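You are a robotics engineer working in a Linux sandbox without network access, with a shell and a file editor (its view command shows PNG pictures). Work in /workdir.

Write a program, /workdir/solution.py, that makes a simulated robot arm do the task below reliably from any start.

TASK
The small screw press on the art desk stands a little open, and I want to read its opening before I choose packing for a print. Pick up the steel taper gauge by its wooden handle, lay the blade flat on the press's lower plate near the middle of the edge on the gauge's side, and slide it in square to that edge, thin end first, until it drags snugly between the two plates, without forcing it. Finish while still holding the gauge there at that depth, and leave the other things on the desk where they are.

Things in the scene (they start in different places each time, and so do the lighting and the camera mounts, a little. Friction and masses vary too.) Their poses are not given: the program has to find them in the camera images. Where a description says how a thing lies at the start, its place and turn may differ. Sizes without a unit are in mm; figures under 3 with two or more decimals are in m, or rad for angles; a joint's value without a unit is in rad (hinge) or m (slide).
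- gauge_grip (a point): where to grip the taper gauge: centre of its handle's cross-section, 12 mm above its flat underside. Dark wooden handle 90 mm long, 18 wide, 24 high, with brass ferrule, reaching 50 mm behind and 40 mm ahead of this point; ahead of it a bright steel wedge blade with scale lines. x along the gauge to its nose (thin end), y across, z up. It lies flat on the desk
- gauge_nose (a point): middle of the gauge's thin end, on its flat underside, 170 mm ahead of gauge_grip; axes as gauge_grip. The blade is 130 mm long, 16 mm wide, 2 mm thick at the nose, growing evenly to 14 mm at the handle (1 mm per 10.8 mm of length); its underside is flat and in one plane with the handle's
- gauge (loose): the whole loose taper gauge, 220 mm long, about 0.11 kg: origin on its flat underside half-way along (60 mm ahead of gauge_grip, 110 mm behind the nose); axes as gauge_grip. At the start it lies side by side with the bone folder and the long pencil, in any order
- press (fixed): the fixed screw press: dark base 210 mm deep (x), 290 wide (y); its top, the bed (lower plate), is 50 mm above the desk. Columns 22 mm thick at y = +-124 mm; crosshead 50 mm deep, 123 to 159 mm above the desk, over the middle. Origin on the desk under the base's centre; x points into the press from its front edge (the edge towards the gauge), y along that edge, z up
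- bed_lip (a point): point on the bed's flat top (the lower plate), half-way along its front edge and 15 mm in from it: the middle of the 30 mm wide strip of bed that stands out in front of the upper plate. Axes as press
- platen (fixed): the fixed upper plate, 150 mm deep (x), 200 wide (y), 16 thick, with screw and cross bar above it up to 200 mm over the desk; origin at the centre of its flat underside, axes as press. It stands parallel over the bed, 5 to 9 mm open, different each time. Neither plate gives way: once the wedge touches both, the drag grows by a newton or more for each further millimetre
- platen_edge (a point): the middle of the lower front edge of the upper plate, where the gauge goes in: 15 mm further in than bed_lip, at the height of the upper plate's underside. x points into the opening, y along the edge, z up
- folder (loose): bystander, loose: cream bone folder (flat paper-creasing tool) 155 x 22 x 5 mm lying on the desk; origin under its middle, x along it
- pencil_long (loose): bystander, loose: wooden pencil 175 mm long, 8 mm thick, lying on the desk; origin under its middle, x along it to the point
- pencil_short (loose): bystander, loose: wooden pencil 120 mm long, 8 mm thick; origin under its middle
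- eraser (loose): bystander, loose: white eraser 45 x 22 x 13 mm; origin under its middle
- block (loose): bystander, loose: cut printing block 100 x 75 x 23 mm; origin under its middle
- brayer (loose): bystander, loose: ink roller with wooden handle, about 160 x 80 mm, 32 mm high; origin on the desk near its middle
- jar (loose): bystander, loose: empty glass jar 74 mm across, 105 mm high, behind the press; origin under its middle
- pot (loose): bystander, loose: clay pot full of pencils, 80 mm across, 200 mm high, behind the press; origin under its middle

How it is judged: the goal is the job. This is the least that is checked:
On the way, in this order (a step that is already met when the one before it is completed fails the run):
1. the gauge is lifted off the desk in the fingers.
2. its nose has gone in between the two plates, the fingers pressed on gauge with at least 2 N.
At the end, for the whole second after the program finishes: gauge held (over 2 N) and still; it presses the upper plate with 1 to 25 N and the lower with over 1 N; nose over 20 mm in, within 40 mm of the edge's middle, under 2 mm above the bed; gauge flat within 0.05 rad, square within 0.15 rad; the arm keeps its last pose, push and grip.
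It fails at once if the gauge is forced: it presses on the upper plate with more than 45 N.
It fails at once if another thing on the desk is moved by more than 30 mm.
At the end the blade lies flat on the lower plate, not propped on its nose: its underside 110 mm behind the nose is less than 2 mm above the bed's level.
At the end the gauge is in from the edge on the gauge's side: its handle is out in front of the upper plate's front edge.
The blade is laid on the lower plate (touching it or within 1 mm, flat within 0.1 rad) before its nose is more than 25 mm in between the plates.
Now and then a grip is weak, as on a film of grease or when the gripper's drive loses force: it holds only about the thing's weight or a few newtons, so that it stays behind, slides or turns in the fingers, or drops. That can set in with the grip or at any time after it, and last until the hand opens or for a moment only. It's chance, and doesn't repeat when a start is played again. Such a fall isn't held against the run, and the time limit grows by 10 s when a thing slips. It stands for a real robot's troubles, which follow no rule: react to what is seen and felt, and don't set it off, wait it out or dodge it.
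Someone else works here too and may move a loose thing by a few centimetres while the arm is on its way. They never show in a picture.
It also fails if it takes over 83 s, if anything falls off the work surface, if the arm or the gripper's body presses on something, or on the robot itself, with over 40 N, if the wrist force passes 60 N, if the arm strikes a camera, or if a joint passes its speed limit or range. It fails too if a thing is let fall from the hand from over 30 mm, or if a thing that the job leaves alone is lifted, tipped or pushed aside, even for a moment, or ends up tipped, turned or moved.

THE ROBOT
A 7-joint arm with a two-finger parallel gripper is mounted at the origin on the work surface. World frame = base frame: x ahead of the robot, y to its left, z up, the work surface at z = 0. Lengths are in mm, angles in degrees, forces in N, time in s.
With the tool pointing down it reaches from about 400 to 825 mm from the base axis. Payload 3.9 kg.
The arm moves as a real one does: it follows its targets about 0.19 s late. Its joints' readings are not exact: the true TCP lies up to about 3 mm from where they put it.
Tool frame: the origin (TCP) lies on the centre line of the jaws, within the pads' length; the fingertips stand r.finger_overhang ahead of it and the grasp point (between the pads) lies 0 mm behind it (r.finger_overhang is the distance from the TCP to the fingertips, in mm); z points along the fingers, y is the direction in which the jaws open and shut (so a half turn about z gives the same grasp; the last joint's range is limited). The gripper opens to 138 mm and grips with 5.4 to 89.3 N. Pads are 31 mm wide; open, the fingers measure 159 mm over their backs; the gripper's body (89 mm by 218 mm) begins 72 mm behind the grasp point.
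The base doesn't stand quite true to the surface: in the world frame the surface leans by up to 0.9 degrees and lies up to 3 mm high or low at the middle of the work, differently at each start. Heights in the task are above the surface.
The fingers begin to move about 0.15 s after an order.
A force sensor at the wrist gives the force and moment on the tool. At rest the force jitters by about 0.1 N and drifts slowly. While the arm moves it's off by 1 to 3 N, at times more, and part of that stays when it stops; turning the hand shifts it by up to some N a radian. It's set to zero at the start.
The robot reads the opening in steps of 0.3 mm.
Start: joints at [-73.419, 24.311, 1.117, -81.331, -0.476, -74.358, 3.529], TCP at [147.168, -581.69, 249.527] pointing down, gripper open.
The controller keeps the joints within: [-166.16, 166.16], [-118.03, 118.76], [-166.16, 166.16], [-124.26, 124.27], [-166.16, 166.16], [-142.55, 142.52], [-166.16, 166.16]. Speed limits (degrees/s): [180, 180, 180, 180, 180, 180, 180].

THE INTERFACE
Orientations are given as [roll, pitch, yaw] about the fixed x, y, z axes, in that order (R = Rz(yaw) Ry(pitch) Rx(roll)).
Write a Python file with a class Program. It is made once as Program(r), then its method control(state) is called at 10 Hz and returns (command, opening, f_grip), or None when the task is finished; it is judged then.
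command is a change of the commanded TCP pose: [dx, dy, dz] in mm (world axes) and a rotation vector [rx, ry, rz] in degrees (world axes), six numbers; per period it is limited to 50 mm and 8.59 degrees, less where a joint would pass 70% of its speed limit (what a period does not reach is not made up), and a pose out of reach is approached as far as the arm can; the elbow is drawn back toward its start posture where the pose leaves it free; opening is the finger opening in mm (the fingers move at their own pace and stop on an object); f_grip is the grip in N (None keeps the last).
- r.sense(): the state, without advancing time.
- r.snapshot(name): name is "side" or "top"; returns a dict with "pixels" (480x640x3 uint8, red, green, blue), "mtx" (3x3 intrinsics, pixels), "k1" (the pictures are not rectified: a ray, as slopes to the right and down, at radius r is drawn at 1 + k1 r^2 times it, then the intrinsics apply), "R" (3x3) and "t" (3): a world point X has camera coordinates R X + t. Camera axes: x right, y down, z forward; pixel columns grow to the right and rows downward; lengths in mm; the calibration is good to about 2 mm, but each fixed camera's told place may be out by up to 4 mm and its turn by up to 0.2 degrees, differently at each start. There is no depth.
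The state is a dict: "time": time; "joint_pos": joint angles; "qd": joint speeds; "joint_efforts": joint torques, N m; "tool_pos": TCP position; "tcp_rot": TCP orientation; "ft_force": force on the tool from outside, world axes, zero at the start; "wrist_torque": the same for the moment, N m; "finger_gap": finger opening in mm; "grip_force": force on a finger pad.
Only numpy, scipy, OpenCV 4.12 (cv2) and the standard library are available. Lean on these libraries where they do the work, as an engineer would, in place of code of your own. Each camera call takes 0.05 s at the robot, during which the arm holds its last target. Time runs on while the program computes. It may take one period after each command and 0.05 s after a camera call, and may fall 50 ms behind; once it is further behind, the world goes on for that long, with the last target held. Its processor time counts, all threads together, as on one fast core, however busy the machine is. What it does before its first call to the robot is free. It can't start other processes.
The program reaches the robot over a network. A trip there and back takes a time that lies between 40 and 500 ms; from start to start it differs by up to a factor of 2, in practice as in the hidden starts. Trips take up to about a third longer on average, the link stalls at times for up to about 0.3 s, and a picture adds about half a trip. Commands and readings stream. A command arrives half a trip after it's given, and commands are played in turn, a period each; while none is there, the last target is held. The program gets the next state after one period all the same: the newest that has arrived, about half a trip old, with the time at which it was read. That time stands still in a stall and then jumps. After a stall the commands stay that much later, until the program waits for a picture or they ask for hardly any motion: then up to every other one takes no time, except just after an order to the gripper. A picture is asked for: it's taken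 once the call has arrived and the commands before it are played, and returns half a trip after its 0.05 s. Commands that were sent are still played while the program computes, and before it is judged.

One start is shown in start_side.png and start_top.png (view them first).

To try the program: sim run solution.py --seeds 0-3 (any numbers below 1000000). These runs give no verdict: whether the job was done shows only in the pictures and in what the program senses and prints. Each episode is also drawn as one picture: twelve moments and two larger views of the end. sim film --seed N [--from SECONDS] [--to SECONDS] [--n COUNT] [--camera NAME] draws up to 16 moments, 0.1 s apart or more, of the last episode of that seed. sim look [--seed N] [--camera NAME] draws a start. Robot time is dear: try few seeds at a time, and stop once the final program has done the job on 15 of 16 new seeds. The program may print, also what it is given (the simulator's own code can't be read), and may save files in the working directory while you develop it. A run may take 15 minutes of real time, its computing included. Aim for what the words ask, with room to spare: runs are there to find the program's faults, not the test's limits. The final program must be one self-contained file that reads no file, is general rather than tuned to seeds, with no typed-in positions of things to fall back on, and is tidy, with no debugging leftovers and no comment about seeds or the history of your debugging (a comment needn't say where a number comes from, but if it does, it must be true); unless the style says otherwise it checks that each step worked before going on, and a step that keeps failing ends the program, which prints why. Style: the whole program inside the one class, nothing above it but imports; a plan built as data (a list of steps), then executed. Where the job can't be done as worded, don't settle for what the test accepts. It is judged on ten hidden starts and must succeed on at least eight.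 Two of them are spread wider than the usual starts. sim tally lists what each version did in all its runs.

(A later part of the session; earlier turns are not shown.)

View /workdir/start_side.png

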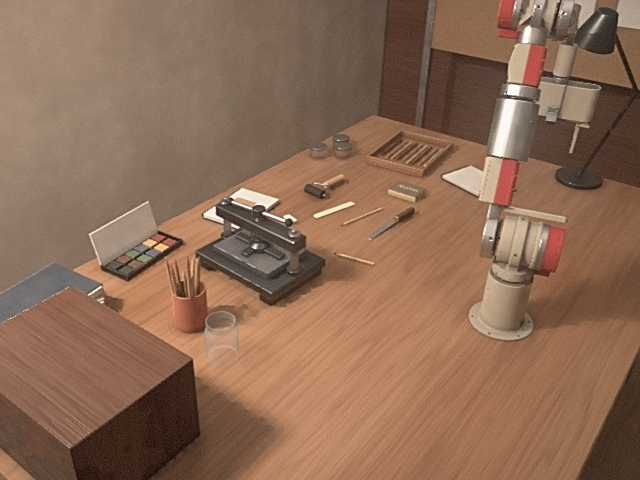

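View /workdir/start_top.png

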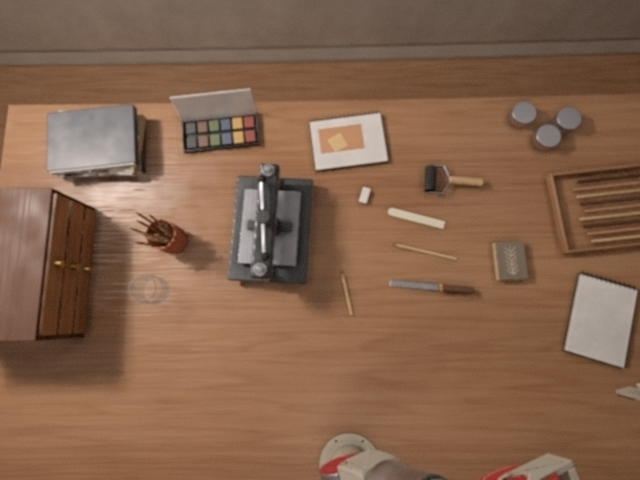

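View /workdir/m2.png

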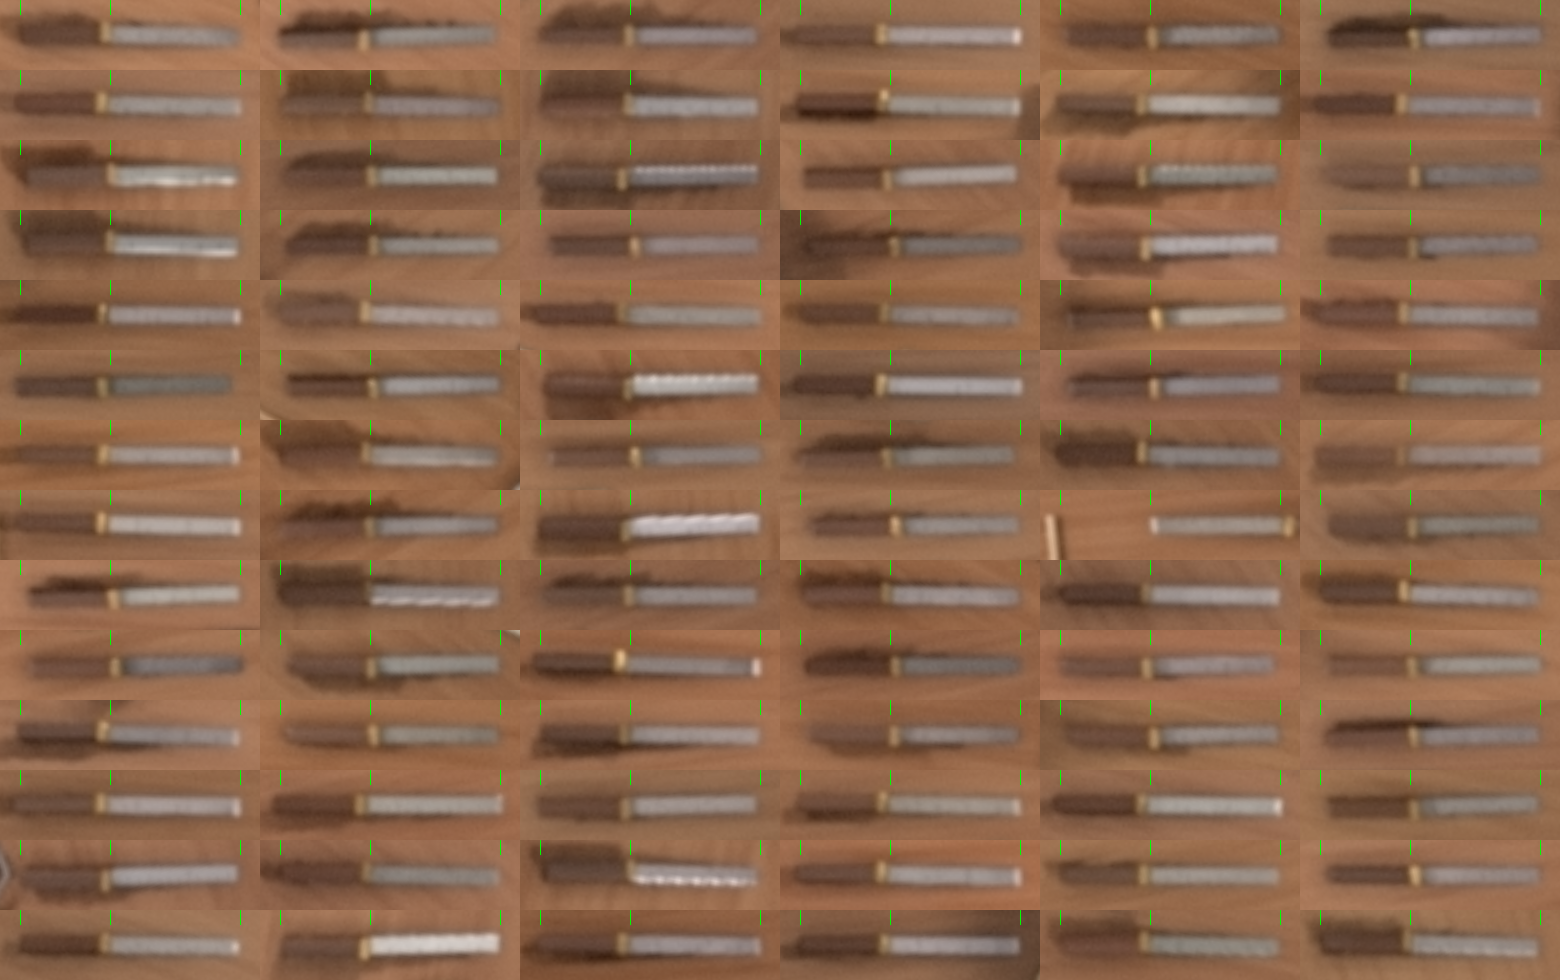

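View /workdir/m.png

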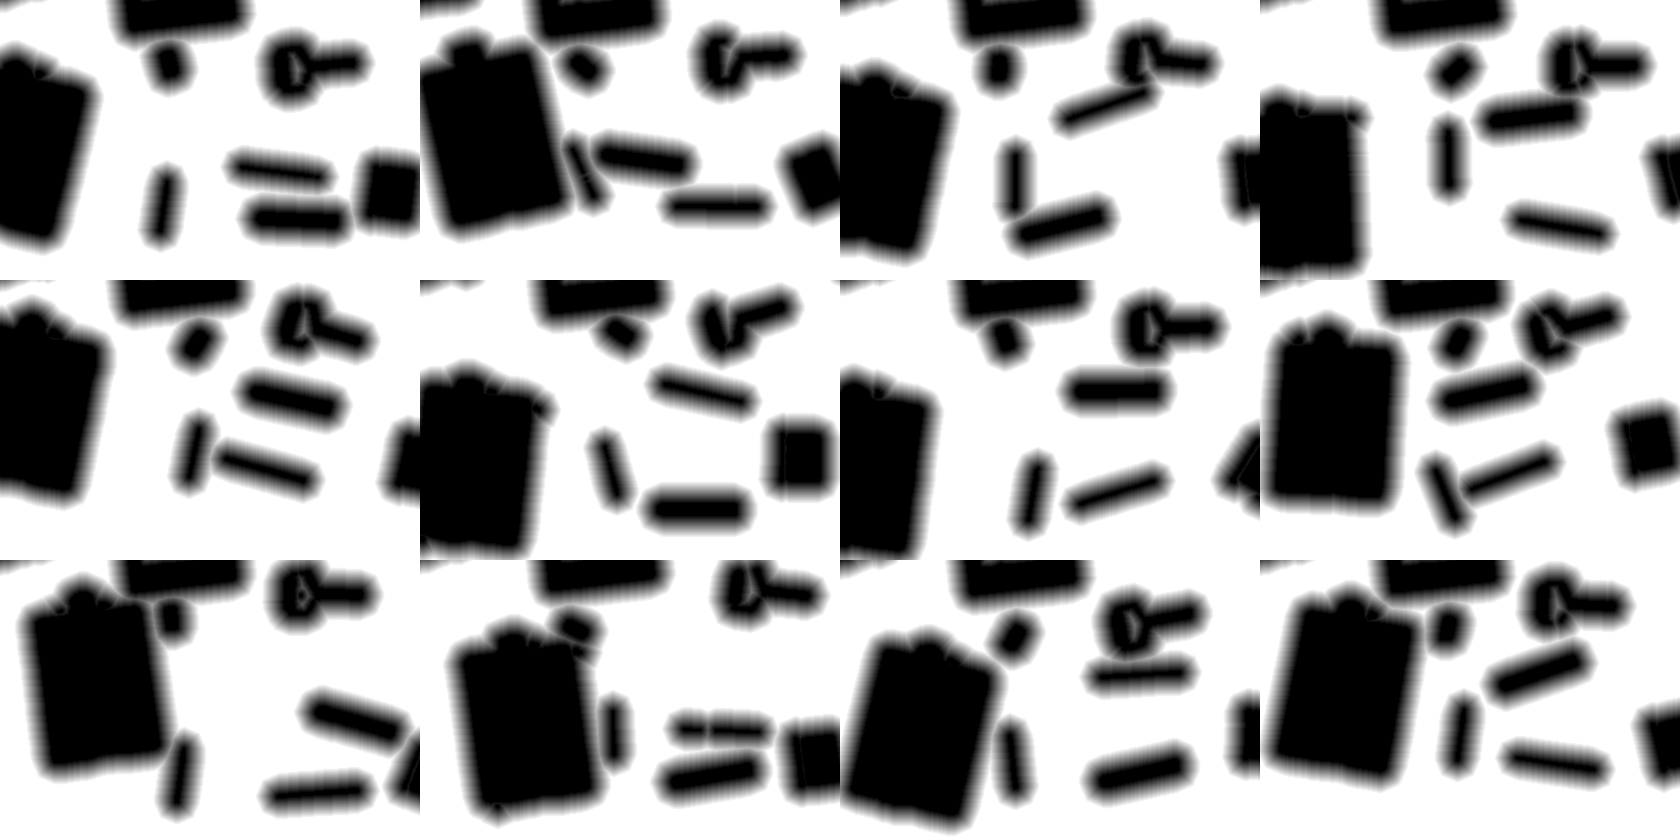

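```bash
cd /workdir; python3 - <<'E' 2>&1 | grep -v WARN
from tv2 import *
ims=[]
for k,q in((46,[413,-76,276]),(7,[478,-297,9]),(12,[504,-155,-4]),(51,[480,-304,60])):
    p=Program(None);p.require=lambda *a:0;c=p.add_channels(cams[k]);p.find_gauge(c)
    q=min((f[1] for f in p.fits),key=lambda f:np.hypot(*(f-q)[:2]))
    print(k,q)
    for ch in('light','grey','yellow'):
        for y in(0,-19,19) if ch=='light' else (0,): print(ch,y,p.sample(c,ch,p.place(q,[(x,y,20) for x in(-38,-9,18,26,30,34,38,42,46,54,100,160)]))[0])
    u=p.project(c,p.place(q,[(60,0,0)]))[0,0].astype(int)
    ims.append(cv2.resize(c['pixels'][u[1]-60:u[1]+60,u[0]-60:u[0]+60,::-1],None,fx=4,fy=4,interpolation=cv2.INTER_CUBIC))
cv2.imwrite('m.png',np.hstack(ims))
E
```

View /workdir/m.png

```text
46 [413.02 -75.98 275.80]
light 0 [4.74 4.80 4.81 4.79 4.78 4.80 4.98 5.17 5.08 4.95 5.01 5.03]
light -19 [4.79 4.80 4.80 4.79 4.78 4.78 4.77 4.76 4.76 4.75 4.69 4.59]
light 19 [4.81 4.82 4.79 4.78 4.77 4.76 4.75 4.75 4.76 4.75 4.73 4.68]
grey 0 [-0.69 -0.65 -0.65 -0.66 -0.65 -0.58 -0.40 -0.26 -0.21 -0.19 -0.16 -0.19]
yellow 0 [-0.03 -0.03 -0.03 -0.03 -0.03 -0.04 -0.05 -0.04 -0.04 -0.03 -0.02 -0.01]
7 [ 478.29 -296.83    9.00]
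light 0 [4.51 4.50 4.50 4.49 4.51 4.66 4.78 4.76 4.78 4.87 4.89 4.74]
light -19 [4.33 4.34 4.32 4.35 4.36 4.35 4.34 4.33 4.36 4.41 4.70 4.72]
light 19 [4.57 4.55 4.56 4.55 4.54 4.53 4.53 4.57 4.60 4.64 4.70 4.75]
grey 0 [-0.50 -0.47 -0.48 -0.53 -0.57 -0.53 -0.46 -0.38 -0.28 -0.17 -0.17 -0.31]
yellow 0 [-0.07 -0.07 -0.07 -0.03  0.02  0.05  0.05  0.01 -0.04 -0.07 -0.07 -0.08]
12 [ 504.40 -155.20   -3.60]
light 0 [4.49 4.54 4.54 4.53 4.52 4.66 4.91 4.99 4.99 5.07 5.12 4.93]
light -19 [4.29 4.13 4.29 4.50 4.55 4.58 4.56 4.56 4.59 4.60 4.82 4.80]
light 19 [4.60 4.52 4.61 4.60 4.62 4.60 4.59 4.59 4.60 4.67 4.81 4.83]
grey 0 [-0.45 -0.41 -0.42 -0.45 -0.52 -0.52 -0.44 -0.35 -0.25 -0.10 -0.09 -0.21]
yellow 0 [-0.09 -0.10 -0.09 -0.08 -0.03  0.02  0.04  0.04  0.02  0.01  0.02 -0.01]
51 [ 480.29 -303.92   60.10]
light 0 [4.48 4.49 4.47 4.45 4.47 4.65 4.75 4.75 4.88 4.97 5.03 4.91]
light -19 [4.28 4.34 4.31 4.30 4.35 4.46 4.52 4.57 4.60 4.63 4.66 4.68]
light 19 [4.60 4.52 4.48 4.51 4.49 4.50 4.52 4.50 4.51 4.52 4.65 4.67]
grey 0 [-0.52 -0.49 -0.50 -0.55 -0.59 -0.54 -0.47 -0.37 -0.22 -0.11 -0.12 -0.19]
yellow 0 [-0.13 -0.14 -0.15 -0.09 -0.01  0.05  0.07  0.03 -0.01 -0.05 -0.06 -0.07]
```

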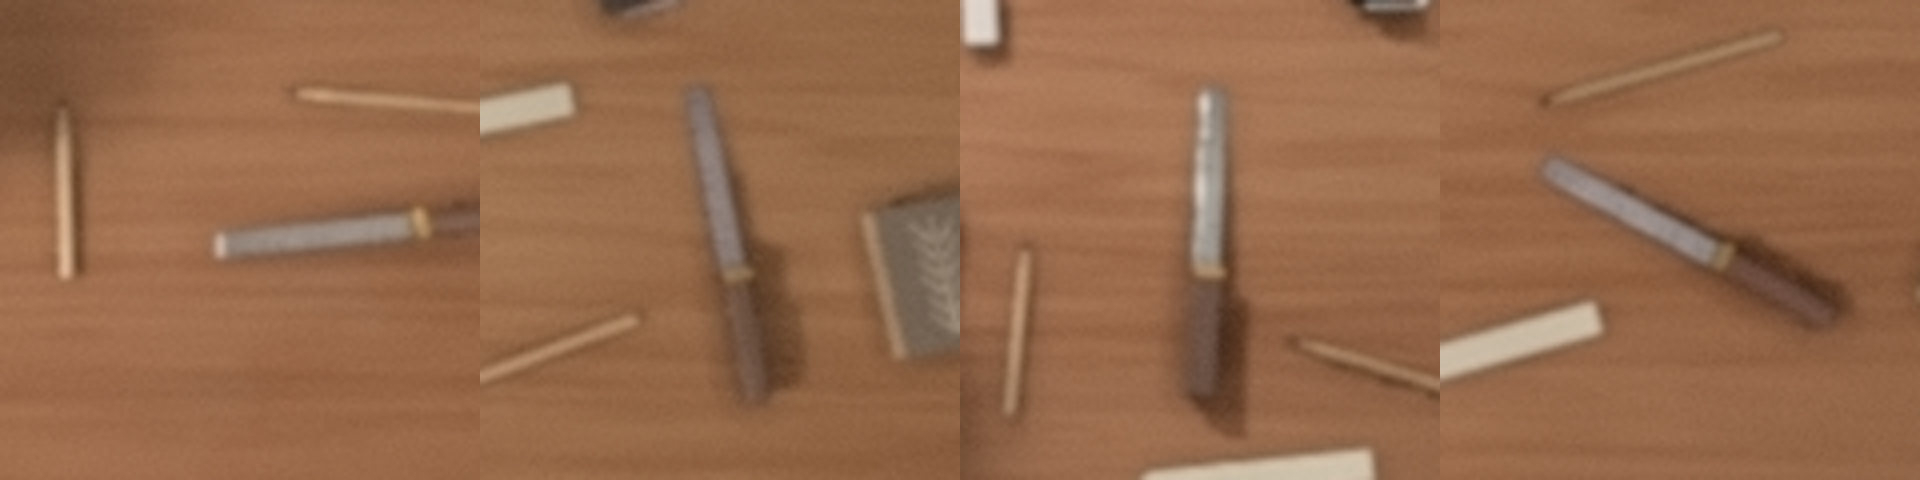

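```bash
cd /workdir; python3 - <<'E'
s=open('solution.py').read()
a=s.index("    def gauge_likeness"); b=s.index("    def find_press")
s=s[:a]+'''    def along(self, view, channel, poses, xs, y=0.0):
        """Samples on a line parallel to the gauge, at the height of its top."""
        zs = np.where(xs > self.HEEL, self.blade_top(xs), 21)
        return self.sample(view, channel, self.place(poses, np.c_[xs, 0 * xs + y, zs]))

    def blade_likeness(self, view, poses):
        """From 0 to 1: a grey strip of the blade's width and length."""
        xs = np.linspace(self.HEEL + 12, self.NOSE - 12, 5)
        steel, left, right = (self.along(view, "grey", poses, xs, y) for y in (0, -16, 16))
        strip = np.minimum((steel - np.maximum(left, right)) / 0.35, 1)
        beyond = self.along(view, "grey", poses, np.array([self.HEEL - 11, self.NOSE + 11]))
        ends = (steel.mean(axis=1) - beyond.mean(axis=1)) / 0.35
        return np.clip([(strip.mean(axis=1) + strip.min(axis=1)) / 2, ends], 0, 1).prod(axis=0)

    def handle_likeness(self, view, pose):
        """From 0 to 1: a brass ferrule behind the blade and, counting less, dark wood behind it."""
        handle = np.linspace(self.TAIL + 12, self.HEEL - 20, 6)
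        blade = np.linspace(self.HEEL + 12, self.NOSE - 12, 6)
        ferrule = np.linspace(self.HEEL - 10, self.HEEL, 6)
        wood, steel, brass = (self.along(view, "yellow", pose, xs) for xs in (handle, blade, ferrule))
        shine = (brass.max() - (wood.mean() + steel.mean()) / 2) / 0.14
        wood, left, right = (self.along(view, "light", pose, handle, y) for y in (0, -19, 19))
        dark = (np.maximum(left, right) - wood).mean() / 0.2
        return np.clip([shine, dark], 0, 1) @ [0.7, 0.3]

    def find_gauge(self, view):
        """The flat pose of gauge_grip."""
        grid = self.desk_grid(8, 4)
        disc = cv2.getStructuringElement(cv2.MORPH_ELLIPSE, (9, 9))
        thin = cv2.morphologyEx(self.sample(view, "grey", grid), cv2.MORPH_TOPHAT, disc)
        spots = grid[(thin > 0.2) & (np.linalg.norm(grid, axis=-1) < 900)][:, :2]
        self.require(len(spots), "no steel is seen on the desk")
        middle = (self.HEEL + self.NOSE) / 2

        def blade_at(centres, yaw):
            return np.c_[centres - middle * self.direction(yaw)[:2], np.full(len(centres), yaw)]

        yaws = np.arange(0, 180, 5)
        scores = np.array([self.blade_likeness(view, blade_at(spots, yaw)) for yaw in yaws])
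        outline, fits = self.blade_outline(), []
        for _ in range(3):
            turn, spot = np.unravel_index(scores.argmax(), scores.shape)
            scores[:, np.linalg.norm(spots - spots[spot], axis=1) < 30] = 0
            for yaw in (yaws[turn], yaws[turn] + 180):
                pose, _ = self.refine(lambda p: self.outline_contrast(view, "grey", p, outline),
                                      blade_at(spots[[spot]], yaw)[0], (12, 12, 6))
                fits.append((self.blade_likeness(view, pose)[0] * self.handle_likeness(view, pose), pose))
        self.fits = fits
        score, pose = max(fits, key=lambda fit: fit[0])
        self.require(score > 0.35, "the gauge is not seen on the desk")
        return pose

'''+s[b:]
open('solution.py','w').write(s)
E
sed -i 's/f\[0\]<.4 or/f[0]<.65 or/' tv.py; python3 tv.py 2>&1 | grep -v WARN
```

View /workdir/m2.png

```text
7 [0.69 0.28 0.04 0.03 0.03 0.02] [array([ 478.00, -297.00,    9.00]), array([ 682.00, -259.00,  192.00])]
12 [0.49 0.06 0.06 0.01 0.00 0.00] [array([ 713.00, -165.00,  178.00]), array([ 504.00, -155.00,  356.00])]
17 [0.49 0.04 0.03 0.03 0.02 0.02] [array([ 508.00, -448.00,   84.00]), array([ 529.00, -237.00,  265.00])]
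20 [0.63 0.08 0.02 0.01 0.01 0.00] [array([ 632.00, -364.00,   93.00]), array([ 617.00, -153.00,  275.00])]
55 [0.89 0.79 0.09 0.07 0.03 0.00] [array([ 423.00, -280.00,   50.00]), array([ 556.00, -118.00,  232.00])]
76 [1.00 0.98 0.04 0.01 0.00 0.00] [array([ 547.00, -253.00,  101.00]), array([507.00, -48.00, 282.00])]
[[   0.49    0.03    0.04    1.31  418.33  102.00   75.17  346.25 -386.80    0.29]
 [   0.69    0.04    0.04    7.93  461.33  123.23   76.27  405.79 -358.72    0.33]
 [   0.93    0.07    0.08   39.57  567.00  223.83   86.50  539.03 -237.40    0.63]
 [   1.00    0.24    0.29   88.30  646.63  308.20  103.23  656.92 -106.35    0.97]
 [   1.00    0.98    0.98  129.03  678.83  345.83  104.42  687.97  -45.58    1.02]]
```

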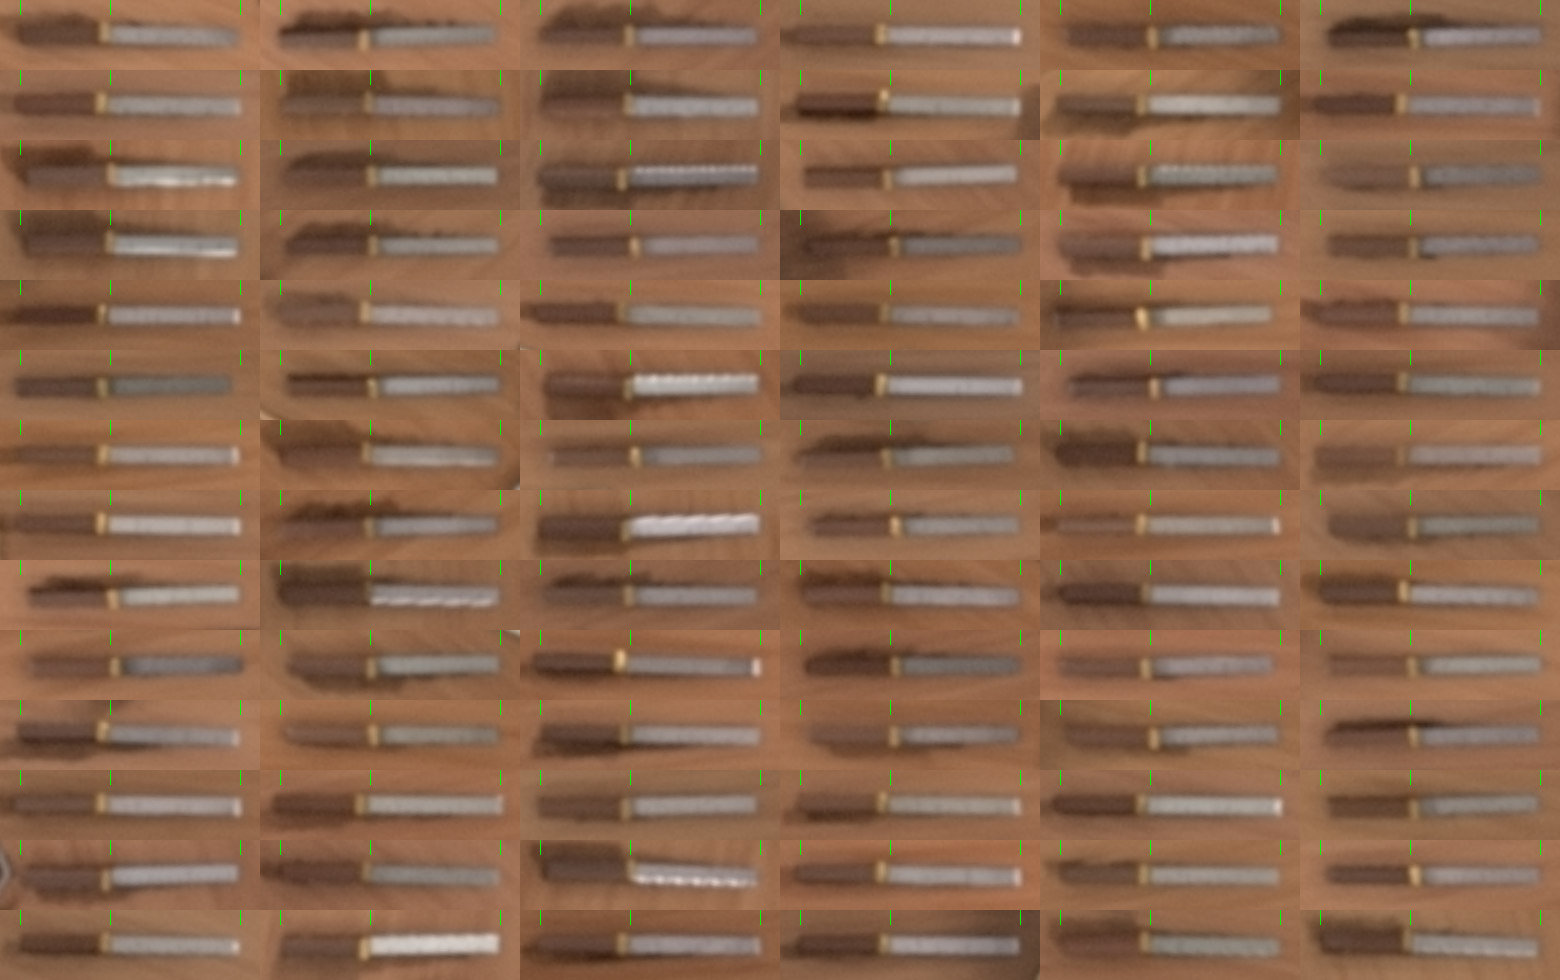

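```bash
cd /workdir; sed -i '/self.fits = fits/d; s/score > 0.35, /score > 0.25, /' solution.py; sed -i 's/self.desk_z = self.grip_height = self.nose_reach = None/self.desk_z = self.grip_height = self.nose_reach = self.wedge_depth = None/' solution.py
cat > go.sh <<'E'
cat solution.py wrap.txt > dev.py; sim run dev.py --seeds $1
E
cat > show.py <<'E'
import pickle,sys,numpy as np,cv2
np.set_printoptions(precision=2,suppress=True,linewidth=200,floatmode='fixed')
log,pics=pickle.load(open(f'log/{sys.argv[1]}.pkl','rb'))
t0,t1=float(sys.argv[3]),float(sys.argv[4])
for l in log[::int(sys.argv[2])]:
  if t0<=l['time']<=t1:
    print(f"{l['time']:.2f} {l['tag']:6s} z{l['tool_pos'][2]:.1f}",l['tool_pos']-l['target'][:3],f"tilt {l['facing']*l['target'][4]:.2f} {l['facing']*l['tcp_rot'][1]:.2f}",np.array(l['x']) if l['x'] else l['load'],f"{l['finger_gap']:.1f} {l['grip_force']:.0f}")
ims=[np.hstack([c['top']['pixels'][100:400,150:600,::-1],c['side']['pixels'][60:360,150:600,::-1]]) for t,c,s in pics]
if len(ims)%2: ims.append(ims[0]*0)
cv2.imwrite('m.png',np.vstack([np.hstack(ims[i:i+2]) for i in range(0,len(ims),2)]))
E
sh go.sh 1-2
```

```text
seed 1: ran (62.23 s, 0.52 s of it while the program computed)
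  peaks (forces smoothed over 0.04 s; joint_speed as a share of its limit): {'wrist_N': 15.48, 'joint_speed': 0.36}
  printed:
    The gauge is snug, 71 mm in: roughly 8.5 mm open.
    562_200 gauge [ 638. -115.  237.] press yaw 103 desk -0.8 gh 10.8
    survey@0.0 hover@0.8 confirm@9.9 trk(0.31,0.0) trk(0.94,0.0) descend@10.7 grasp@17.6 lift@18.3 top(0.57@2,lvl 0.57) side(0.81@-2,lvl 0.81) carry@20.6 sight@27.4 top(0.85@8,lvl 0.85) side(0.70@-4,lvl 0.70) reach 167.5 lay@28.1 early -0.8 pitch -0.19 enter@35.1 wedge@38.1 hold@59.9
    end depth,drag,Fz,M,lat [70.76  7.14  6.21  0.87  6.49] max drag 7.2 Fz range -14.2 9.7 tilt cmd 0.50 meas 0.43
seed 2: ran (65.33 s, 0.68 s of it while the program computed)
  peaks (forces smoothed over 0.04 s; joint_speed as a share of its limit): {'wrist_N': 12.22, 'joint_speed': 0.4}; upsets: ['gauge was moved 19 mm at 3.1 s']
  printed:
    7.2 s, confirm: the gauge is not seen where it was
    The gauge is snug, 47 mm in: roughly 6.4 mm open.
    583_278 gauge [ 552. -192.  250.] press yaw 78 desk -3.3 gh 13.8
    survey@0.0 hover@1.0 confirm@6.3 trk(0.41,13.2) trk(0.86,3.6) release@7.2 stand_aside@7.2 survey@9.8 hover@10.8 confirm@16.6 trk(0.28,2.2) trk(0.96,0.0) descend@17.6 grasp@25.2 lift@25.9 top(0.53@-6,lvl 0.53) side(0.40@2,lvl 0.40) carry@28.4 sight@36.3 top(0.82@4,lvl 0.82) side(0.75@0,lvl 0.75) reach 169.5 lay@37.3 early 3.9 pitch 0.76 enter@43.8 wedge@46.9 hold@63.0
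    end depth,drag,Fz,M,lat [47.17  4.4   5.61  0.06 -1.68] max drag 6.4 Fz range -8.3 6.4 tilt cmd -0.80 meas -0.77
seed 1 drawn, picture: /workdir/pics/film_16_1.png
seed 2 drawn, picture: /workdir/pics/film_16_2.png
2 run
```

```bash
cd /workdir; python3 show.py 583_278 2 41 66; echo; python3 show.py 562_200 3 46 66
```

View /workdir/pics/film_16_1.png

```text
41.17 lay    z76.1 [ 2.82 -0.04  6.36] tilt 0.00 -0.05 [-12.46   0.09   0.10  -0.01   0.32] 17.9 60
41.37 lay    z74.7 [3.53 0.02 5.48] tilt 0.00 -0.07 [-12.25  -0.03   0.29   0.05  -0.43] 17.9 60
41.57 lay    z72.0 [ 1.67 -0.19  3.48] tilt 0.00 -0.02 [-12.85   0.53   0.04  -0.07  -0.42] 17.9 60
41.77 lay    z70.4 [ 1.12 -0.24  2.62] tilt 0.00 -0.00 [-13.00   0.06  -0.12  -0.04   0.29] 17.9 60
41.98 lay    z69.6 [ 0.94 -0.26  2.47] tilt 0.00 0.00 [-13.06  -0.09   0.11   0.01   0.19] 17.9 60
42.17 lay    z68.9 [ 0.89 -0.27  2.46] tilt 0.00 0.01 [-13.08  -0.18   0.12   0.07  -0.04] 17.9 60
42.37 lay    z68.1 [ 0.86 -0.26  2.44] tilt 0.00 0.01 [-13.08   0.16   0.41   0.04  -0.14] 17.9 60
42.58 lay    z67.4 [ 0.85 -0.26  2.40] tilt 0.00 0.01 [-13.08  -0.08   0.53   0.08  -0.29] 17.9 60
42.77 lay    z66.7 [ 0.87 -0.26  2.43] tilt 0.00 0.01 [-13.08  -0.00   0.42   0.05  -0.12] 17.9 60
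42.98 lay    z66.0 [ 0.85 -0.27  2.41] tilt 0.00 0.00 [-13.09   0.25   0.44   0.04  -0.11] 17.9 60
43.17 lay    z65.3 [ 0.85 -0.27  2.42] tilt 0.00 0.01 [-13.09   0.34   0.62   0.04   0.06] 17.9 60
43.38 lay    z64.6 [ 0.87 -0.27  2.42] tilt 0.00 0.00 [-13.08   0.21   0.38   0.00  -0.13] 17.9 60
43.58 lay    z64.2 [ 1.11 -0.24  2.00] tilt -0.56 -0.01 [-13.01   0.46   2.49   0.11   0.17] 17.9 60
43.77 enter  z63.7 [ 1.07 -1.32  1.47] tilt -0.76 -0.02 [-12.97   0.62   4.68   0.16   0.39] 17.9 60
43.98 enter  z63.2 [ 0.72 -3.05  0.76] tilt -0.76 -0.20 [-12.54   0.71   4.41   0.15  -0.46] 17.9 60
44.17 enter  z62.4 [-0.42 -6.76 -0.09] tilt -0.76 -0.50 [-14.21  -0.31   3.40   0.05  -0.43] 17.9 60
44.38 enter  z62.2 [-0.97 -8.30 -0.46] tilt -0.76 -0.64 [-13.63   0.62   3.35   0.14  -0.09] 17.9 60
44.57 enter  z62.1 [-1.51 -9.04 -0.64] tilt -0.76 -0.69 [-12.26   0.75   3.10   0.09  -0.04] 17.9 60
44.77 enter  z62.1 [-2.13 -8.27 -0.74] tilt -0.76 -0.71 [-9.43  0.70  3.31  0.11 -0.57] 17.9 60
44.98 enter  z62.5 [-2.40 -6.53 -0.34] tilt -0.76 -0.71 [-5.59  0.95  0.77  0.02  0.03] 17.9 60
45.17 enter  z62.7 [-1.55 -4.02 -0.12] tilt -0.76 -0.72 [-0.75  0.03  0.19  0.04 -0.06] 17.9 60
45.38 enter  z63.0 [-0.90 -4.44  0.21] tilt -0.76 -0.76 [ 1.17  0.28 -0.13  0.02 -0.14] 17.9 60
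45.57 enter  z63.2 [-0.58 -5.12  0.45] tilt -0.76 -0.77 [ 2.77  0.51  0.02 -0.03 -0.47] 17.9 60
45.77 enter  z63.3 [-0.41 -5.32  0.52] tilt -0.76 -0.78 [ 4.81  0.36  0.06 -0.05 -0.03] 17.9 60
45.97 enter  z63.2 [-0.38 -5.41  0.54] tilt -0.76 -0.78 [ 6.93  0.10  0.31  0.04 -0.16] 17.9 60
46.17 enter  z63.2 [-0.36 -5.08  0.54] tilt -0.76 -0.81 [ 9.45  0.02  0.23  0.02 -0.44] 17.9 60
46.38 enter  z63.2 [-0.37 -5.82  0.59] tilt -0.76 -0.77 [10.93  0.25  0.03 -0.01 -0.18] 17.9 60
46.58 enter  z63.2 [-0.34 -5.94  0.62] tilt -0.76 -0.76 [13.02  0.29 -0.54 -0.05 -0.41] 17.9 60
46.77 enter  z63.2 [-0.11 -4.81  0.64] tilt -0.76 -0.76 [15.17  0.04 -0.04 -0.01  0.23] 17.9 60
46.98 wedge  z63.1 [ 0.13 -3.73  0.64] tilt -0.76 -0.76 [17.33  0.21  0.06  0.00 -0.39] 17.9 60
47.17 wedge  z63.1 [ 0.21 -3.14  0.62] tilt -0.76 -0.76 [19.02  0.14 -0.39 -0.02  0.30] 17.9 60
47.37 wedge  z63.1 [ 0.26 -2.96  0.64] tilt -0.76 -0.76 [20.21  0.58 -0.20 -0.10 -0.19] 17.9 60
47.57 wedge  z63.0 [ 0.27 -2.83  0.62] tilt -0.76 -0.76 [21.33  0.31  0.36 -0.00 -0.05] 17.9 60
47.77 wedge  z63.0 [ 0.32 -3.28  0.65] tilt -0.76 -0.73 [21.93  0.41  0.06 -0.02 -0.03] 17.9 60
47.97 wedge  z62.9 [ 0.27 -3.20  0.63] tilt -0.76 -0.75 [23.07 -0.08  0.10  0.05 -0.28] 17.9 60
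48.17 wedge  z62.9 [ 0.31 -3.17  0.66] tilt -0.76 -0.76 [24.18  0.23  0.26 -0.01 -0.33] 17.9 60
48.37 wedge  z62.9 [ 0.28 -3.21  0.65] tilt -0.76 -0.76 [25.20 -0.08  0.42  0.04 -0.50] 17.9 60
48.57 wedge  z62.9 [ 0.30 -3.21  0.63] tilt -0.76 -0.76 [26.28  0.34  0.70  0.02 -0.61] 17.9 60
48.77 wedge  z62.9 [ 0.34 -3.15  0.64] tilt -0.76 -0.76 [27.39 -0.02  0.53 -0.00 -0.24] 17.9 60
48.97 wedge  z62.8 [ 0.29 -3.18  0.64] tilt -0.76 -0.76 [28.43 -0.13  0.87  0.02 -0.05] 17.9 60
49.17 wedge  z62.8 [ 0.32 -3.22  0.62] tilt -0.76 -0.76 [29.50 -0.18  1.00  0.04 -0.15] 17.9 60
49.37 wedge  z62.8 [ 0.31 -3.22  0.60] tilt -0.76 -0.76 [30.58  0.05  0.86  0.02 -0.19] 17.9 60
49.58 wedge  z62.8 [ 0.32 -3.19  0.57] tilt -0.76 -0.76 [31.64  0.07  1.31 -0.04 -0.50] 17.9 60
49.77 wedge  z62.8 [ 0.31 -3.19  0.59] tilt -0.76 -0.76 [32.74 -0.04  1.23  0.05 -0.11] 17.9 60
49.97 wedge  z62.8 [ 0.29 -3.27  0.56] tilt -0.76 -0.76 [33.73  0.36  1.54  0.01 -0.37] 17.9 60
50.17 wedge  z62.8 [ 0.30 -3.18  0.53] tilt -0.76 -0.76 [34.81  0.33  1.28 -0.06 -0.11] 17.9 60
50.38 wedge  z62.8 [ 0.29 -3.13  0.51] tilt -0.76 -0.76 [35.88  0.15  1.96  0.04  0.07] 17.9 60
50.57 wedge  z62.8 [ 0.28 -3.28  0.50] tilt -0.76 -0.76 [36.82  0.13  1.75  0.05 -0.19] 17.9 60
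50.77 wedge  z62.8 [ 0.25 -3.29  0.48] tilt -0.76 -0.76 [37.82  0.14  1.39 -0.03 -0.16] 17.9 60
50.98 wedge  z62.8 [ 0.27 -3.30  0.49] tilt -0.76 -0.76 [38.86  0.21  1.58  0.00 -0.20] 17.9 60
51.17 wedge  z62.8 [ 0.24 -3.38  0.50] tilt -0.76 -0.76 [39.85 -0.00  1.62  0.04  0.01] 17.9 60
51.37 wedge  z62.8 [ 0.21 -3.51  0.48] tilt -0.76 -0.76 [40.82 -0.00  1.33  0.03 -0.19] 17.9 60
51.57 wedge  z62.9 [ 0.23 -3.56  0.50] tilt -0.76 -0.76 [41.84  0.03  1.52  0.04 -0.29] 17.9 60
51.77 wedge  z62.9 [ 0.27 -3.22  0.48] tilt -0.76 -0.75 [43.14  0.57  1.33 -0.03 -0.12] 17.9 60
51.98 wedge  z62.9 [ 0.31 -3.82  0.44] tilt -0.76 -0.74 [43.45  0.65  1.74 -0.01  0.21] 17.9 60
52.17 wedge  z62.9 [ 0.43 -4.79  0.41] tilt -0.76 -0.74 [43.47  0.33  1.66  0.02 -0.11] 17.9 60
52.37 wedge  z62.9 [-0.31 -5.51  0.45] tilt -0.76 -0.68 [43.51  0.90  1.43 -0.05  0.13] 17.9 60
52.58 wedge  z63.0 [-1.44 -5.11  0.63] tilt -0.81 -0.53 [44.08  4.02  2.27 -0.18  0.50] 17.9 60
52.77 wedge  z63.1 [-0.43 -4.79  0.77] tilt -0.88 -0.51 [44.55  4.63  1.95 -0.29  0.89] 17.9 60
52.98 wedge  z63.2 [ 0.15 -4.67  1.06] tilt -0.99 -0.47 [44.58  4.78  1.88 -0.34  0.84] 17.9 60
53.17 wedge  z63.2 [ 0.26 -4.44  1.26] tilt -1.09 -0.47 [44.59  4.87  1.75 -0.36  0.83] 17.9 60
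53.38 wedge  z63.1 [ 0.62 -4.21  1.43] tilt -1.20 -0.48 [44.63  5.03  1.78 -0.34  1.05] 17.9 60
53.57 wedge  z63.1 [ 1.01 -3.99  1.57] tilt -1.30 -0.53 [44.68  4.68  1.02 -0.33  1.25] 17.9 60
53.77 wedge  z62.9 [ 1.53 -3.79  1.57] tilt -1.36 -0.64 [44.91  3.85  0.58 -0.19  1.01] 17.9 60
53.98 wedge  z62.7 [ 2.62 -3.28  1.51] tilt -1.43 -0.76 [45.57  4.67  0.39 -0.22  0.97] 17.9 60
54.17 wedge  z62.4 [ 3.11 -2.53  1.38] tilt -1.48 -0.97 [46.24  4.66 -0.94 -0.17  0.87] 17.9 60
54.37 wedge  z62.2 [ 3.31 -2.02  1.32] tilt -1.50 -1.12 [46.59  4.66 -1.03 -0.01  0.96] 17.9 60
54.57 wedge  z62.2 [ 3.55 -1.86  1.29] tilt -1.47 -1.18 [46.64  4.53 -0.64  0.13  1.15] 17.9 60
54.77 wedge  z62.2 [ 3.76 -1.82  1.18] tilt -1.41 -1.23 [46.61  4.36 -0.45  0.24  1.50] 17.9 60
54.98 wedge  z61.9 [ 3.68 -1.60  0.63] tilt -1.29 -1.30 [46.66  4.66  3.01  0.51  0.70] 17.9 60
55.17 wedge  z61.9 [ 3.76 -1.44  0.29] tilt -1.17 -1.30 [46.66  4.67  3.13  0.53  0.75] 17.9 60
55.38 wedge  z61.9 [ 3.83 -1.32 -0.06] tilt -1.05 -1.30 [46.62  4.77  3.15  0.53  0.67] 17.9 60
55.58 wedge  z61.9 [ 3.82 -1.05 -0.41] tilt -0.93 -1.28 [46.66  5.32  3.28  0.53  0.62] 17.9 60
55.77 wedge  z61.9 [ 3.91 -0.65 -0.72] tilt -0.81 -1.21 [46.67  5.90  3.96  0.57  0.83] 17.9 60
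55.98 wedge  z62.0 [ 3.88 -0.09 -0.99] tilt -0.69 -1.12 [46.81  6.27  3.98  0.51  0.19] 17.9 60
56.17 wedge  z62.1 [ 3.80  0.52 -1.24] tilt -0.58 -1.04 [46.99  5.61  3.52  0.34 -0.24] 17.9 60
56.38 wedge  z62.2 [ 3.57  0.95 -1.36] tilt -0.53 -0.95 [47.03  4.98  2.35  0.10 -0.80] 17.9 60
56.58 wedge  z62.2 [ 3.21  1.21 -1.31] tilt -0.55 -0.87 [47.07  4.11  1.92 -0.11 -0.39] 17.9 60
56.77 wedge  z62.3 [ 2.83  1.22 -1.09] tilt -0.62 -0.82 [47.07  3.82  0.98 -0.28 -0.88] 17.9 60
56.98 wedge  z62.5 [ 2.66  1.16 -0.66] tilt -0.73 -0.82 [47.10  2.99 -1.20 -0.45 -2.96] 17.9 60
57.17 wedge  z63.0 [2.33 0.71 0.32] tilt -0.85 -0.78 [47.10  1.60 -7.05 -0.83 -5.16] 17.9 60
57.38 wedge  z63.1 [2.12 0.05 0.84] tilt -0.91 -0.78 [47.10  1.43 -8.11 -0.96 -5.65] 17.9 60
57.58 wedge  z63.1 [ 2.00 -0.68  1.12] tilt -0.91 -0.78 [47.09  1.34 -8.11 -0.94 -5.68] 17.9 60
57.77 wedge  z63.0 [ 1.90 -1.44  1.41] tilt -0.91 -0.81 [47.11  1.16 -8.23 -0.93 -5.66] 17.9 60
57.97 wedge  z63.0 [ 1.71 -2.14  1.70] tilt -0.91 -0.82 [47.11  1.46 -8.10 -0.89 -5.75] 17.9 60
58.17 wedge  z63.0 [ 1.47 -2.79  2.12] tilt -0.97 -0.82 [47.11  1.49 -8.11 -0.89 -5.84] 17.9 60
58.38 wedge  z63.0 [ 1.33 -3.49  2.43] tilt -0.97 -0.82 [47.11  1.57 -8.11 -0.88 -5.76] 17.9 60
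58.57 wedge  z63.0 [ 1.10 -4.12  2.85] tilt -1.03 -0.82 [47.13  1.50 -7.92 -0.87 -5.65] 17.9 60
58.77 wedge  z63.0 [ 0.82 -4.72  3.39] tilt -1.15 -0.84 [47.13  1.84 -7.88 -0.84 -5.02] 17.9 60
58.98 wedge  z63.0 [ 0.49 -5.25  3.93] tilt -1.27 -0.85 [47.12  2.03 -7.98 -0.82 -4.70] 17.9 60
59.17 wedge  z62.9 [ 0.22 -5.68  4.44] tilt -1.39 -0.87 [47.12  2.75 -7.69 -0.75 -4.36] 17.9 60
59.37 wedge  z62.9 [ 0.01 -5.93  4.97] tilt -1.51 -0.88 [47.12  3.22 -7.07 -0.67 -3.59] 17.9 60
59.58 wedge  z63.0 [ 0.42 -6.13  5.59] tilt -1.63 -0.77 [47.10  4.29 -6.37 -0.77 -3.83] 17.9 60
59.77 wedge  z62.9 [ 0.47 -5.92  6.02] tilt -1.75 -0.84 [47.14  4.88 -6.12 -0.70 -3.32] 17.9 60
59.97 wedge  z62.7 [ 0.57 -5.62  6.43] tilt -1.87 -0.93 [47.14  5.30 -5.86 -0.54 -2.75] 17.9 60
60.17 wedge  z62.6 [ 0.69 -5.34  6.83] tilt -1.99 -1.03 [47.10  5.22 -5.72 -0.40 -1.94] 17.9 60
60.37 wedge  z62.5 [ 0.74 -5.01  7.16] tilt -2.09 -1.15 [47.11  5.02 -5.70 -0.30 -1.80] 17.9 60
60.57 wedge  z62.2 [ 0.74 -4.84  7.28] tilt -2.13 -1.28 [47.10  4.31 -4.25 -0.08 -2.13] 17.9 60
60.77 wedge  z62.1 [ 0.71 -4.69  7.09] tilt -2.06 -1.42 [47.13  4.38 -2.19  0.35 -2.06] 17.9 60
60.98 wedge  z61.8 [ 0.68 -4.55  6.62] tilt -1.94 -1.53 [47.13  4.52  1.32  0.65 -1.67] 17.9 60
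61.17 wedge  z61.7 [ 0.60 -4.42  6.20] tilt -1.82 -1.55 [47.07  4.57  3.06  0.79 -1.65] 17.9 60
61.37 wedge  z61.6 [ 0.55 -4.22  5.75] tilt -1.70 -1.55 [47.06  4.87  4.32  0.87 -1.46] 17.9 60
61.58 wedge  z61.5 [ 0.48 -3.97  5.30] tilt -1.58 -1.54 [47.05  4.92  5.03  0.92 -1.26] 17.9 60
61.77 wedge  z61.6 [ 0.42 -3.55  4.95] tilt -1.46 -1.49 [47.07  5.57  5.05  0.91 -1.76] 17.9 60
61.97 wedge  z61.7 [ 0.39 -3.08  4.60] tilt -1.34 -1.40 [47.12  6.10  5.28  0.87 -2.15] 17.9 60
62.17 wedge  z61.8 [ 0.30 -2.67  4.26] tilt -1.22 -1.31 [47.11  6.29  5.62  0.81 -2.31] 17.9 60
62.37 wedge  z61.9 [ 0.27 -2.25  3.90] tilt -1.10 -1.24 [47.12  5.48  5.55  0.76 -2.08] 17.9 60
62.58 wedge  z61.9 [ 0.26 -1.86  3.55] tilt -0.98 -1.16 [47.12  5.15  5.72  0.67 -1.90] 17.9 60
62.77 wedge  z62.1 [ 0.18 -1.57  3.23] tilt -0.86 -1.08 [47.13  4.68  5.15  0.55 -2.37] 17.9 60
62.98 hold   z62.1 [ 0.00 -1.45  3.08] tilt -0.80 -1.00 [47.14  3.72  4.39  0.38 -2.74] 17.9 60
63.17 hold   z62.1 [-0.18 -1.37  3.07] tilt -0.80 -0.90 [47.17  4.58  6.36  0.28 -1.65] 17.9 60
63.37 hold   z62.1 [-0.17 -1.38  3.12] tilt -0.80 -0.80 [47.17  4.37  5.77  0.17 -1.59] 17.9 60
63.57 hold   z62.2 [-0.19 -1.38  3.13] tilt -0.80 -0.77 [47.16  4.37  5.59  0.04 -1.83] 17.9 60
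63.77 hold   z62.1 [-0.19 -1.37  3.11] tilt -0.80 -0.77 [47.18  4.25  5.54  0.02 -1.62] 17.9 60

46.14 wedge  z60.4 [ 0.39 -2.00  0.26] tilt 0.19 0.19 [58.76  0.16 -0.93 -0.04  0.16] 17.9 60
46.44 wedge  z60.2 [ 0.45 -2.13  0.21] tilt 0.19 0.19 [60.15  0.09 -0.36  0.00  0.36] 17.9 60
46.74 wedge  z60.1 [ 0.38 -1.91  0.12] tilt 0.19 0.17 [61.82  0.80 -0.40 -0.11  0.09] 17.9 60
47.04 wedge  z60.0 [ 0.39 -1.85  0.12] tilt 0.19 0.17 [63.39  0.25 -0.39  0.04  0.13] 17.9 60
47.34 wedge  z59.9 [ 0.42 -2.43  0.16] tilt 0.19 0.20 [64.33  0.60 -0.43 -0.03 -0.06] 17.9 60
47.64 wedge  z59.8 [ 0.37 -2.24  0.14] tilt 0.19 0.20 [65.92  0.78 -0.46 -0.05  0.03] 17.9 60
47.94 wedge  z59.8 [ 0.44 -2.39  0.22] tilt 0.19 0.22 [66.99  1.57  0.06  0.05 -0.34] 17.9 60
48.24 wedge  z59.9 [ 0.46 -2.28  0.22] tilt 0.25 0.27 [67.88  2.71  0.68  0.16 -0.33] 17.9 60
48.54 wedge  z60.0 [ 0.56 -2.16  0.20] tilt 0.35 0.41 [68.53  2.58  1.46  0.23 -0.40] 17.9 60
48.84 wedge  z60.1 [ 0.39 -2.14 -0.01] tilt 0.46 0.42 [68.89  3.46  1.81  0.29 -0.25] 17.9 60
49.14 wedge  z60.1 [ 0.25 -2.06 -0.22] tilt 0.58 0.49 [69.13  3.71  1.77  0.26 -0.23] 17.9 60
49.44 wedge  z60.2 [ 0.14 -1.89 -0.33] tilt 0.70 0.56 [69.48  3.60  1.01  0.24 -0.27] 17.9 60
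49.74 wedge  z60.4 [ 0.07 -1.40 -0.27] tilt 0.78 0.69 [70.05  4.23  0.63  0.14 -0.16] 17.9 60
50.04 wedge  z60.5 [-0.05 -1.25 -0.12] tilt 0.78 0.79 [70.15  4.21 -0.66 -0.08 -0.08] 17.9 60
50.34 wedge  z60.5 [-0.15 -0.97  0.22] tilt 0.67 0.85 [70.16  5.40 -1.67 -0.31  0.01] 17.9 60
50.64 wedge  z60.5 [-0.27 -0.06  0.56] tilt 0.55 0.84 [70.47  6.14 -1.54 -0.26  0.02] 17.9 60
50.94 wedge  z60.5 [-0.33  0.69  0.86] tilt 0.44 0.80 [70.62  5.87 -0.83 -0.19  0.04] 17.9 60
51.24 wedge  z60.4 [-0.43  1.19  0.88] tilt 0.43 0.67 [70.61  4.84  0.03  0.08  0.12] 17.9 60
51.54 wedge  z60.2 [-0.45  1.20  0.44] tilt 0.59 0.43 [70.58  3.42  0.68  0.45 -0.12] 17.9 60
51.84 wedge  z60.2 [-0.37  0.75  0.14] tilt 0.77 0.39 [70.57  2.85  0.80  0.47 -0.12] 17.9 60
52.14 wedge  z60.3 [-0.23  0.29 -0.06] tilt 0.95 0.50 [70.56  3.56  0.77  0.41  0.13] 17.9 60
52.44 wedge  z60.5 [-0.22 -0.02  0.08] tilt 1.02 0.77 [70.58  3.25 -1.27 -0.01 -0.27] 17.9 60
52.74 wedge  z60.6 [-0.24 -0.07  0.62] tilt 0.87 0.95 [70.59  4.06 -2.61 -0.53 -0.22] 17.9 60
53.04 wedge  z60.6 [-0.26  0.02  1.15] tilt 0.69 0.97 [70.59  4.23 -2.57 -0.63 -0.01] 17.9 60
53.34 wedge  z60.5 [-0.28  0.11  1.60] tilt 0.51 0.86 [70.62  3.74 -1.95 -0.48 -0.00] 17.9 60
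53.64 wedge  z60.3 [-0.17 -0.27  1.41] tilt 0.51 0.70 [70.60  2.83  3.99  0.27  0.08] 17.9 60
53.94 wedge  z60.0 [ 0.06 -0.86  0.51] tilt 0.69 0.53 [70.57  2.62  8.12  0.71  0.87] 17.9 60
54.24 wedge  z60.1 [ 0.30 -1.43 -0.20] tilt 0.87 0.53 [70.55  2.51  8.20  0.75  0.95] 17.9 60
54.54 wedge  z60.2 [ 0.41 -1.80 -0.81] tilt 1.05 0.65 [70.59  3.44  7.12  0.63  0.54] 17.9 60
54.84 wedge  z60.3 [ 0.55 -1.31 -1.31] tilt 1.23 0.85 [70.70  6.02  6.49  0.42  0.43] 17.9 60
55.14 wedge  z60.4 [ 0.42 -0.75 -1.65] tilt 1.32 1.00 [70.68  5.71  4.93  0.07 -0.23] 17.9 60
55.44 wedge  z60.4 [ 0.25 -0.18 -1.69] tilt 1.25 1.11 [70.67  5.41  4.12 -0.24 -0.19] 17.9 60
55.74 wedge  z60.4 [ 0.10  0.25 -1.68] tilt 1.12 1.11 [70.65  5.14  3.95 -0.29 -0.31] 17.9 60
56.04 wedge  z60.4 [ 0.00  0.66 -1.61] tilt 0.99 1.11 [70.65  4.81  4.01 -0.28 -0.31] 17.9 60
56.34 wedge  z60.4 [-0.03  0.67 -1.68] tilt 0.90 1.00 [70.63  3.49  4.68 -0.11 -0.33] 17.9 60
56.64 wedge  z60.3 [-0.03  0.24 -2.12] tilt 0.97 0.86 [70.62  2.77  5.45  0.24 -0.49] 17.9 60
56.94 wedge  z60.4 [-0.19 -0.24 -2.14] tilt 1.00 0.83 [70.65  3.38 -0.91 -0.09 -0.81] 17.9 60
57.24 wedge  z60.7 [-0.90 -0.50 -1.32] tilt 0.84 0.88 [70.70  3.75 -7.65 -0.66 -1.24] 17.9 60
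57.54 wedge  z60.8 [-1.07 -0.39 -0.48] tilt 0.66 0.90 [ 70.71   4.51 -10.44  -0.94  -2.18] 17.9 60
57.84 wedge  z60.8 [-1.32 -0.25  0.28] tilt 0.48 0.86 [ 70.70   4.50 -10.72  -0.90  -2.68] 17.9 60
58.14 wedge  z60.7 [-1.36 -0.24  0.95] tilt 0.30 0.70 [ 70.69   4.05 -10.13  -0.59  -2.78] 17.9 60
58.44 wedge  z60.6 [-1.08 -0.41  1.60] tilt 0.13 0.58 [70.70  3.25 -9.75 -0.32 -2.85] 17.9 60
58.74 wedge  z60.5 [-1.06 -0.68  2.19] tilt 0.01 0.31 [ 70.70   3.30 -13.34  -0.20  -1.76] 17.9 60
59.04 wedge  z60.3 [-0.97 -1.05  2.37] tilt 0.03 0.12 [70.68  3.10 -9.40  0.21  0.56] 17.9 60
59.34 wedge  z60.0 [-0.77 -1.55  2.14] tilt 0.20 0.03 [70.63  2.63 -2.17  0.68  0.51] 17.9 60
59.64 wedge  z59.7 [-0.25 -2.28  1.49] tilt 0.38 0.05 [70.62  1.39  6.45  1.14  5.05] 17.9 60
59.94 hold   z59.8 [ 0.03 -2.54  1.16] tilt 0.50 0.19 [70.69  5.07  6.58  1.12  6.05] 17.9 60
60.24 hold   z60.0 [ 0.22 -2.45  1.32] tilt 0.50 0.39 [70.74  7.19  6.42  0.95  6.71] 17.9 60
60.54 hold   z60.0 [ 0.19 -2.40  1.35] tilt 0.50 0.43 [70.78  7.07  6.23  0.86  6.44] 17.9 60
```

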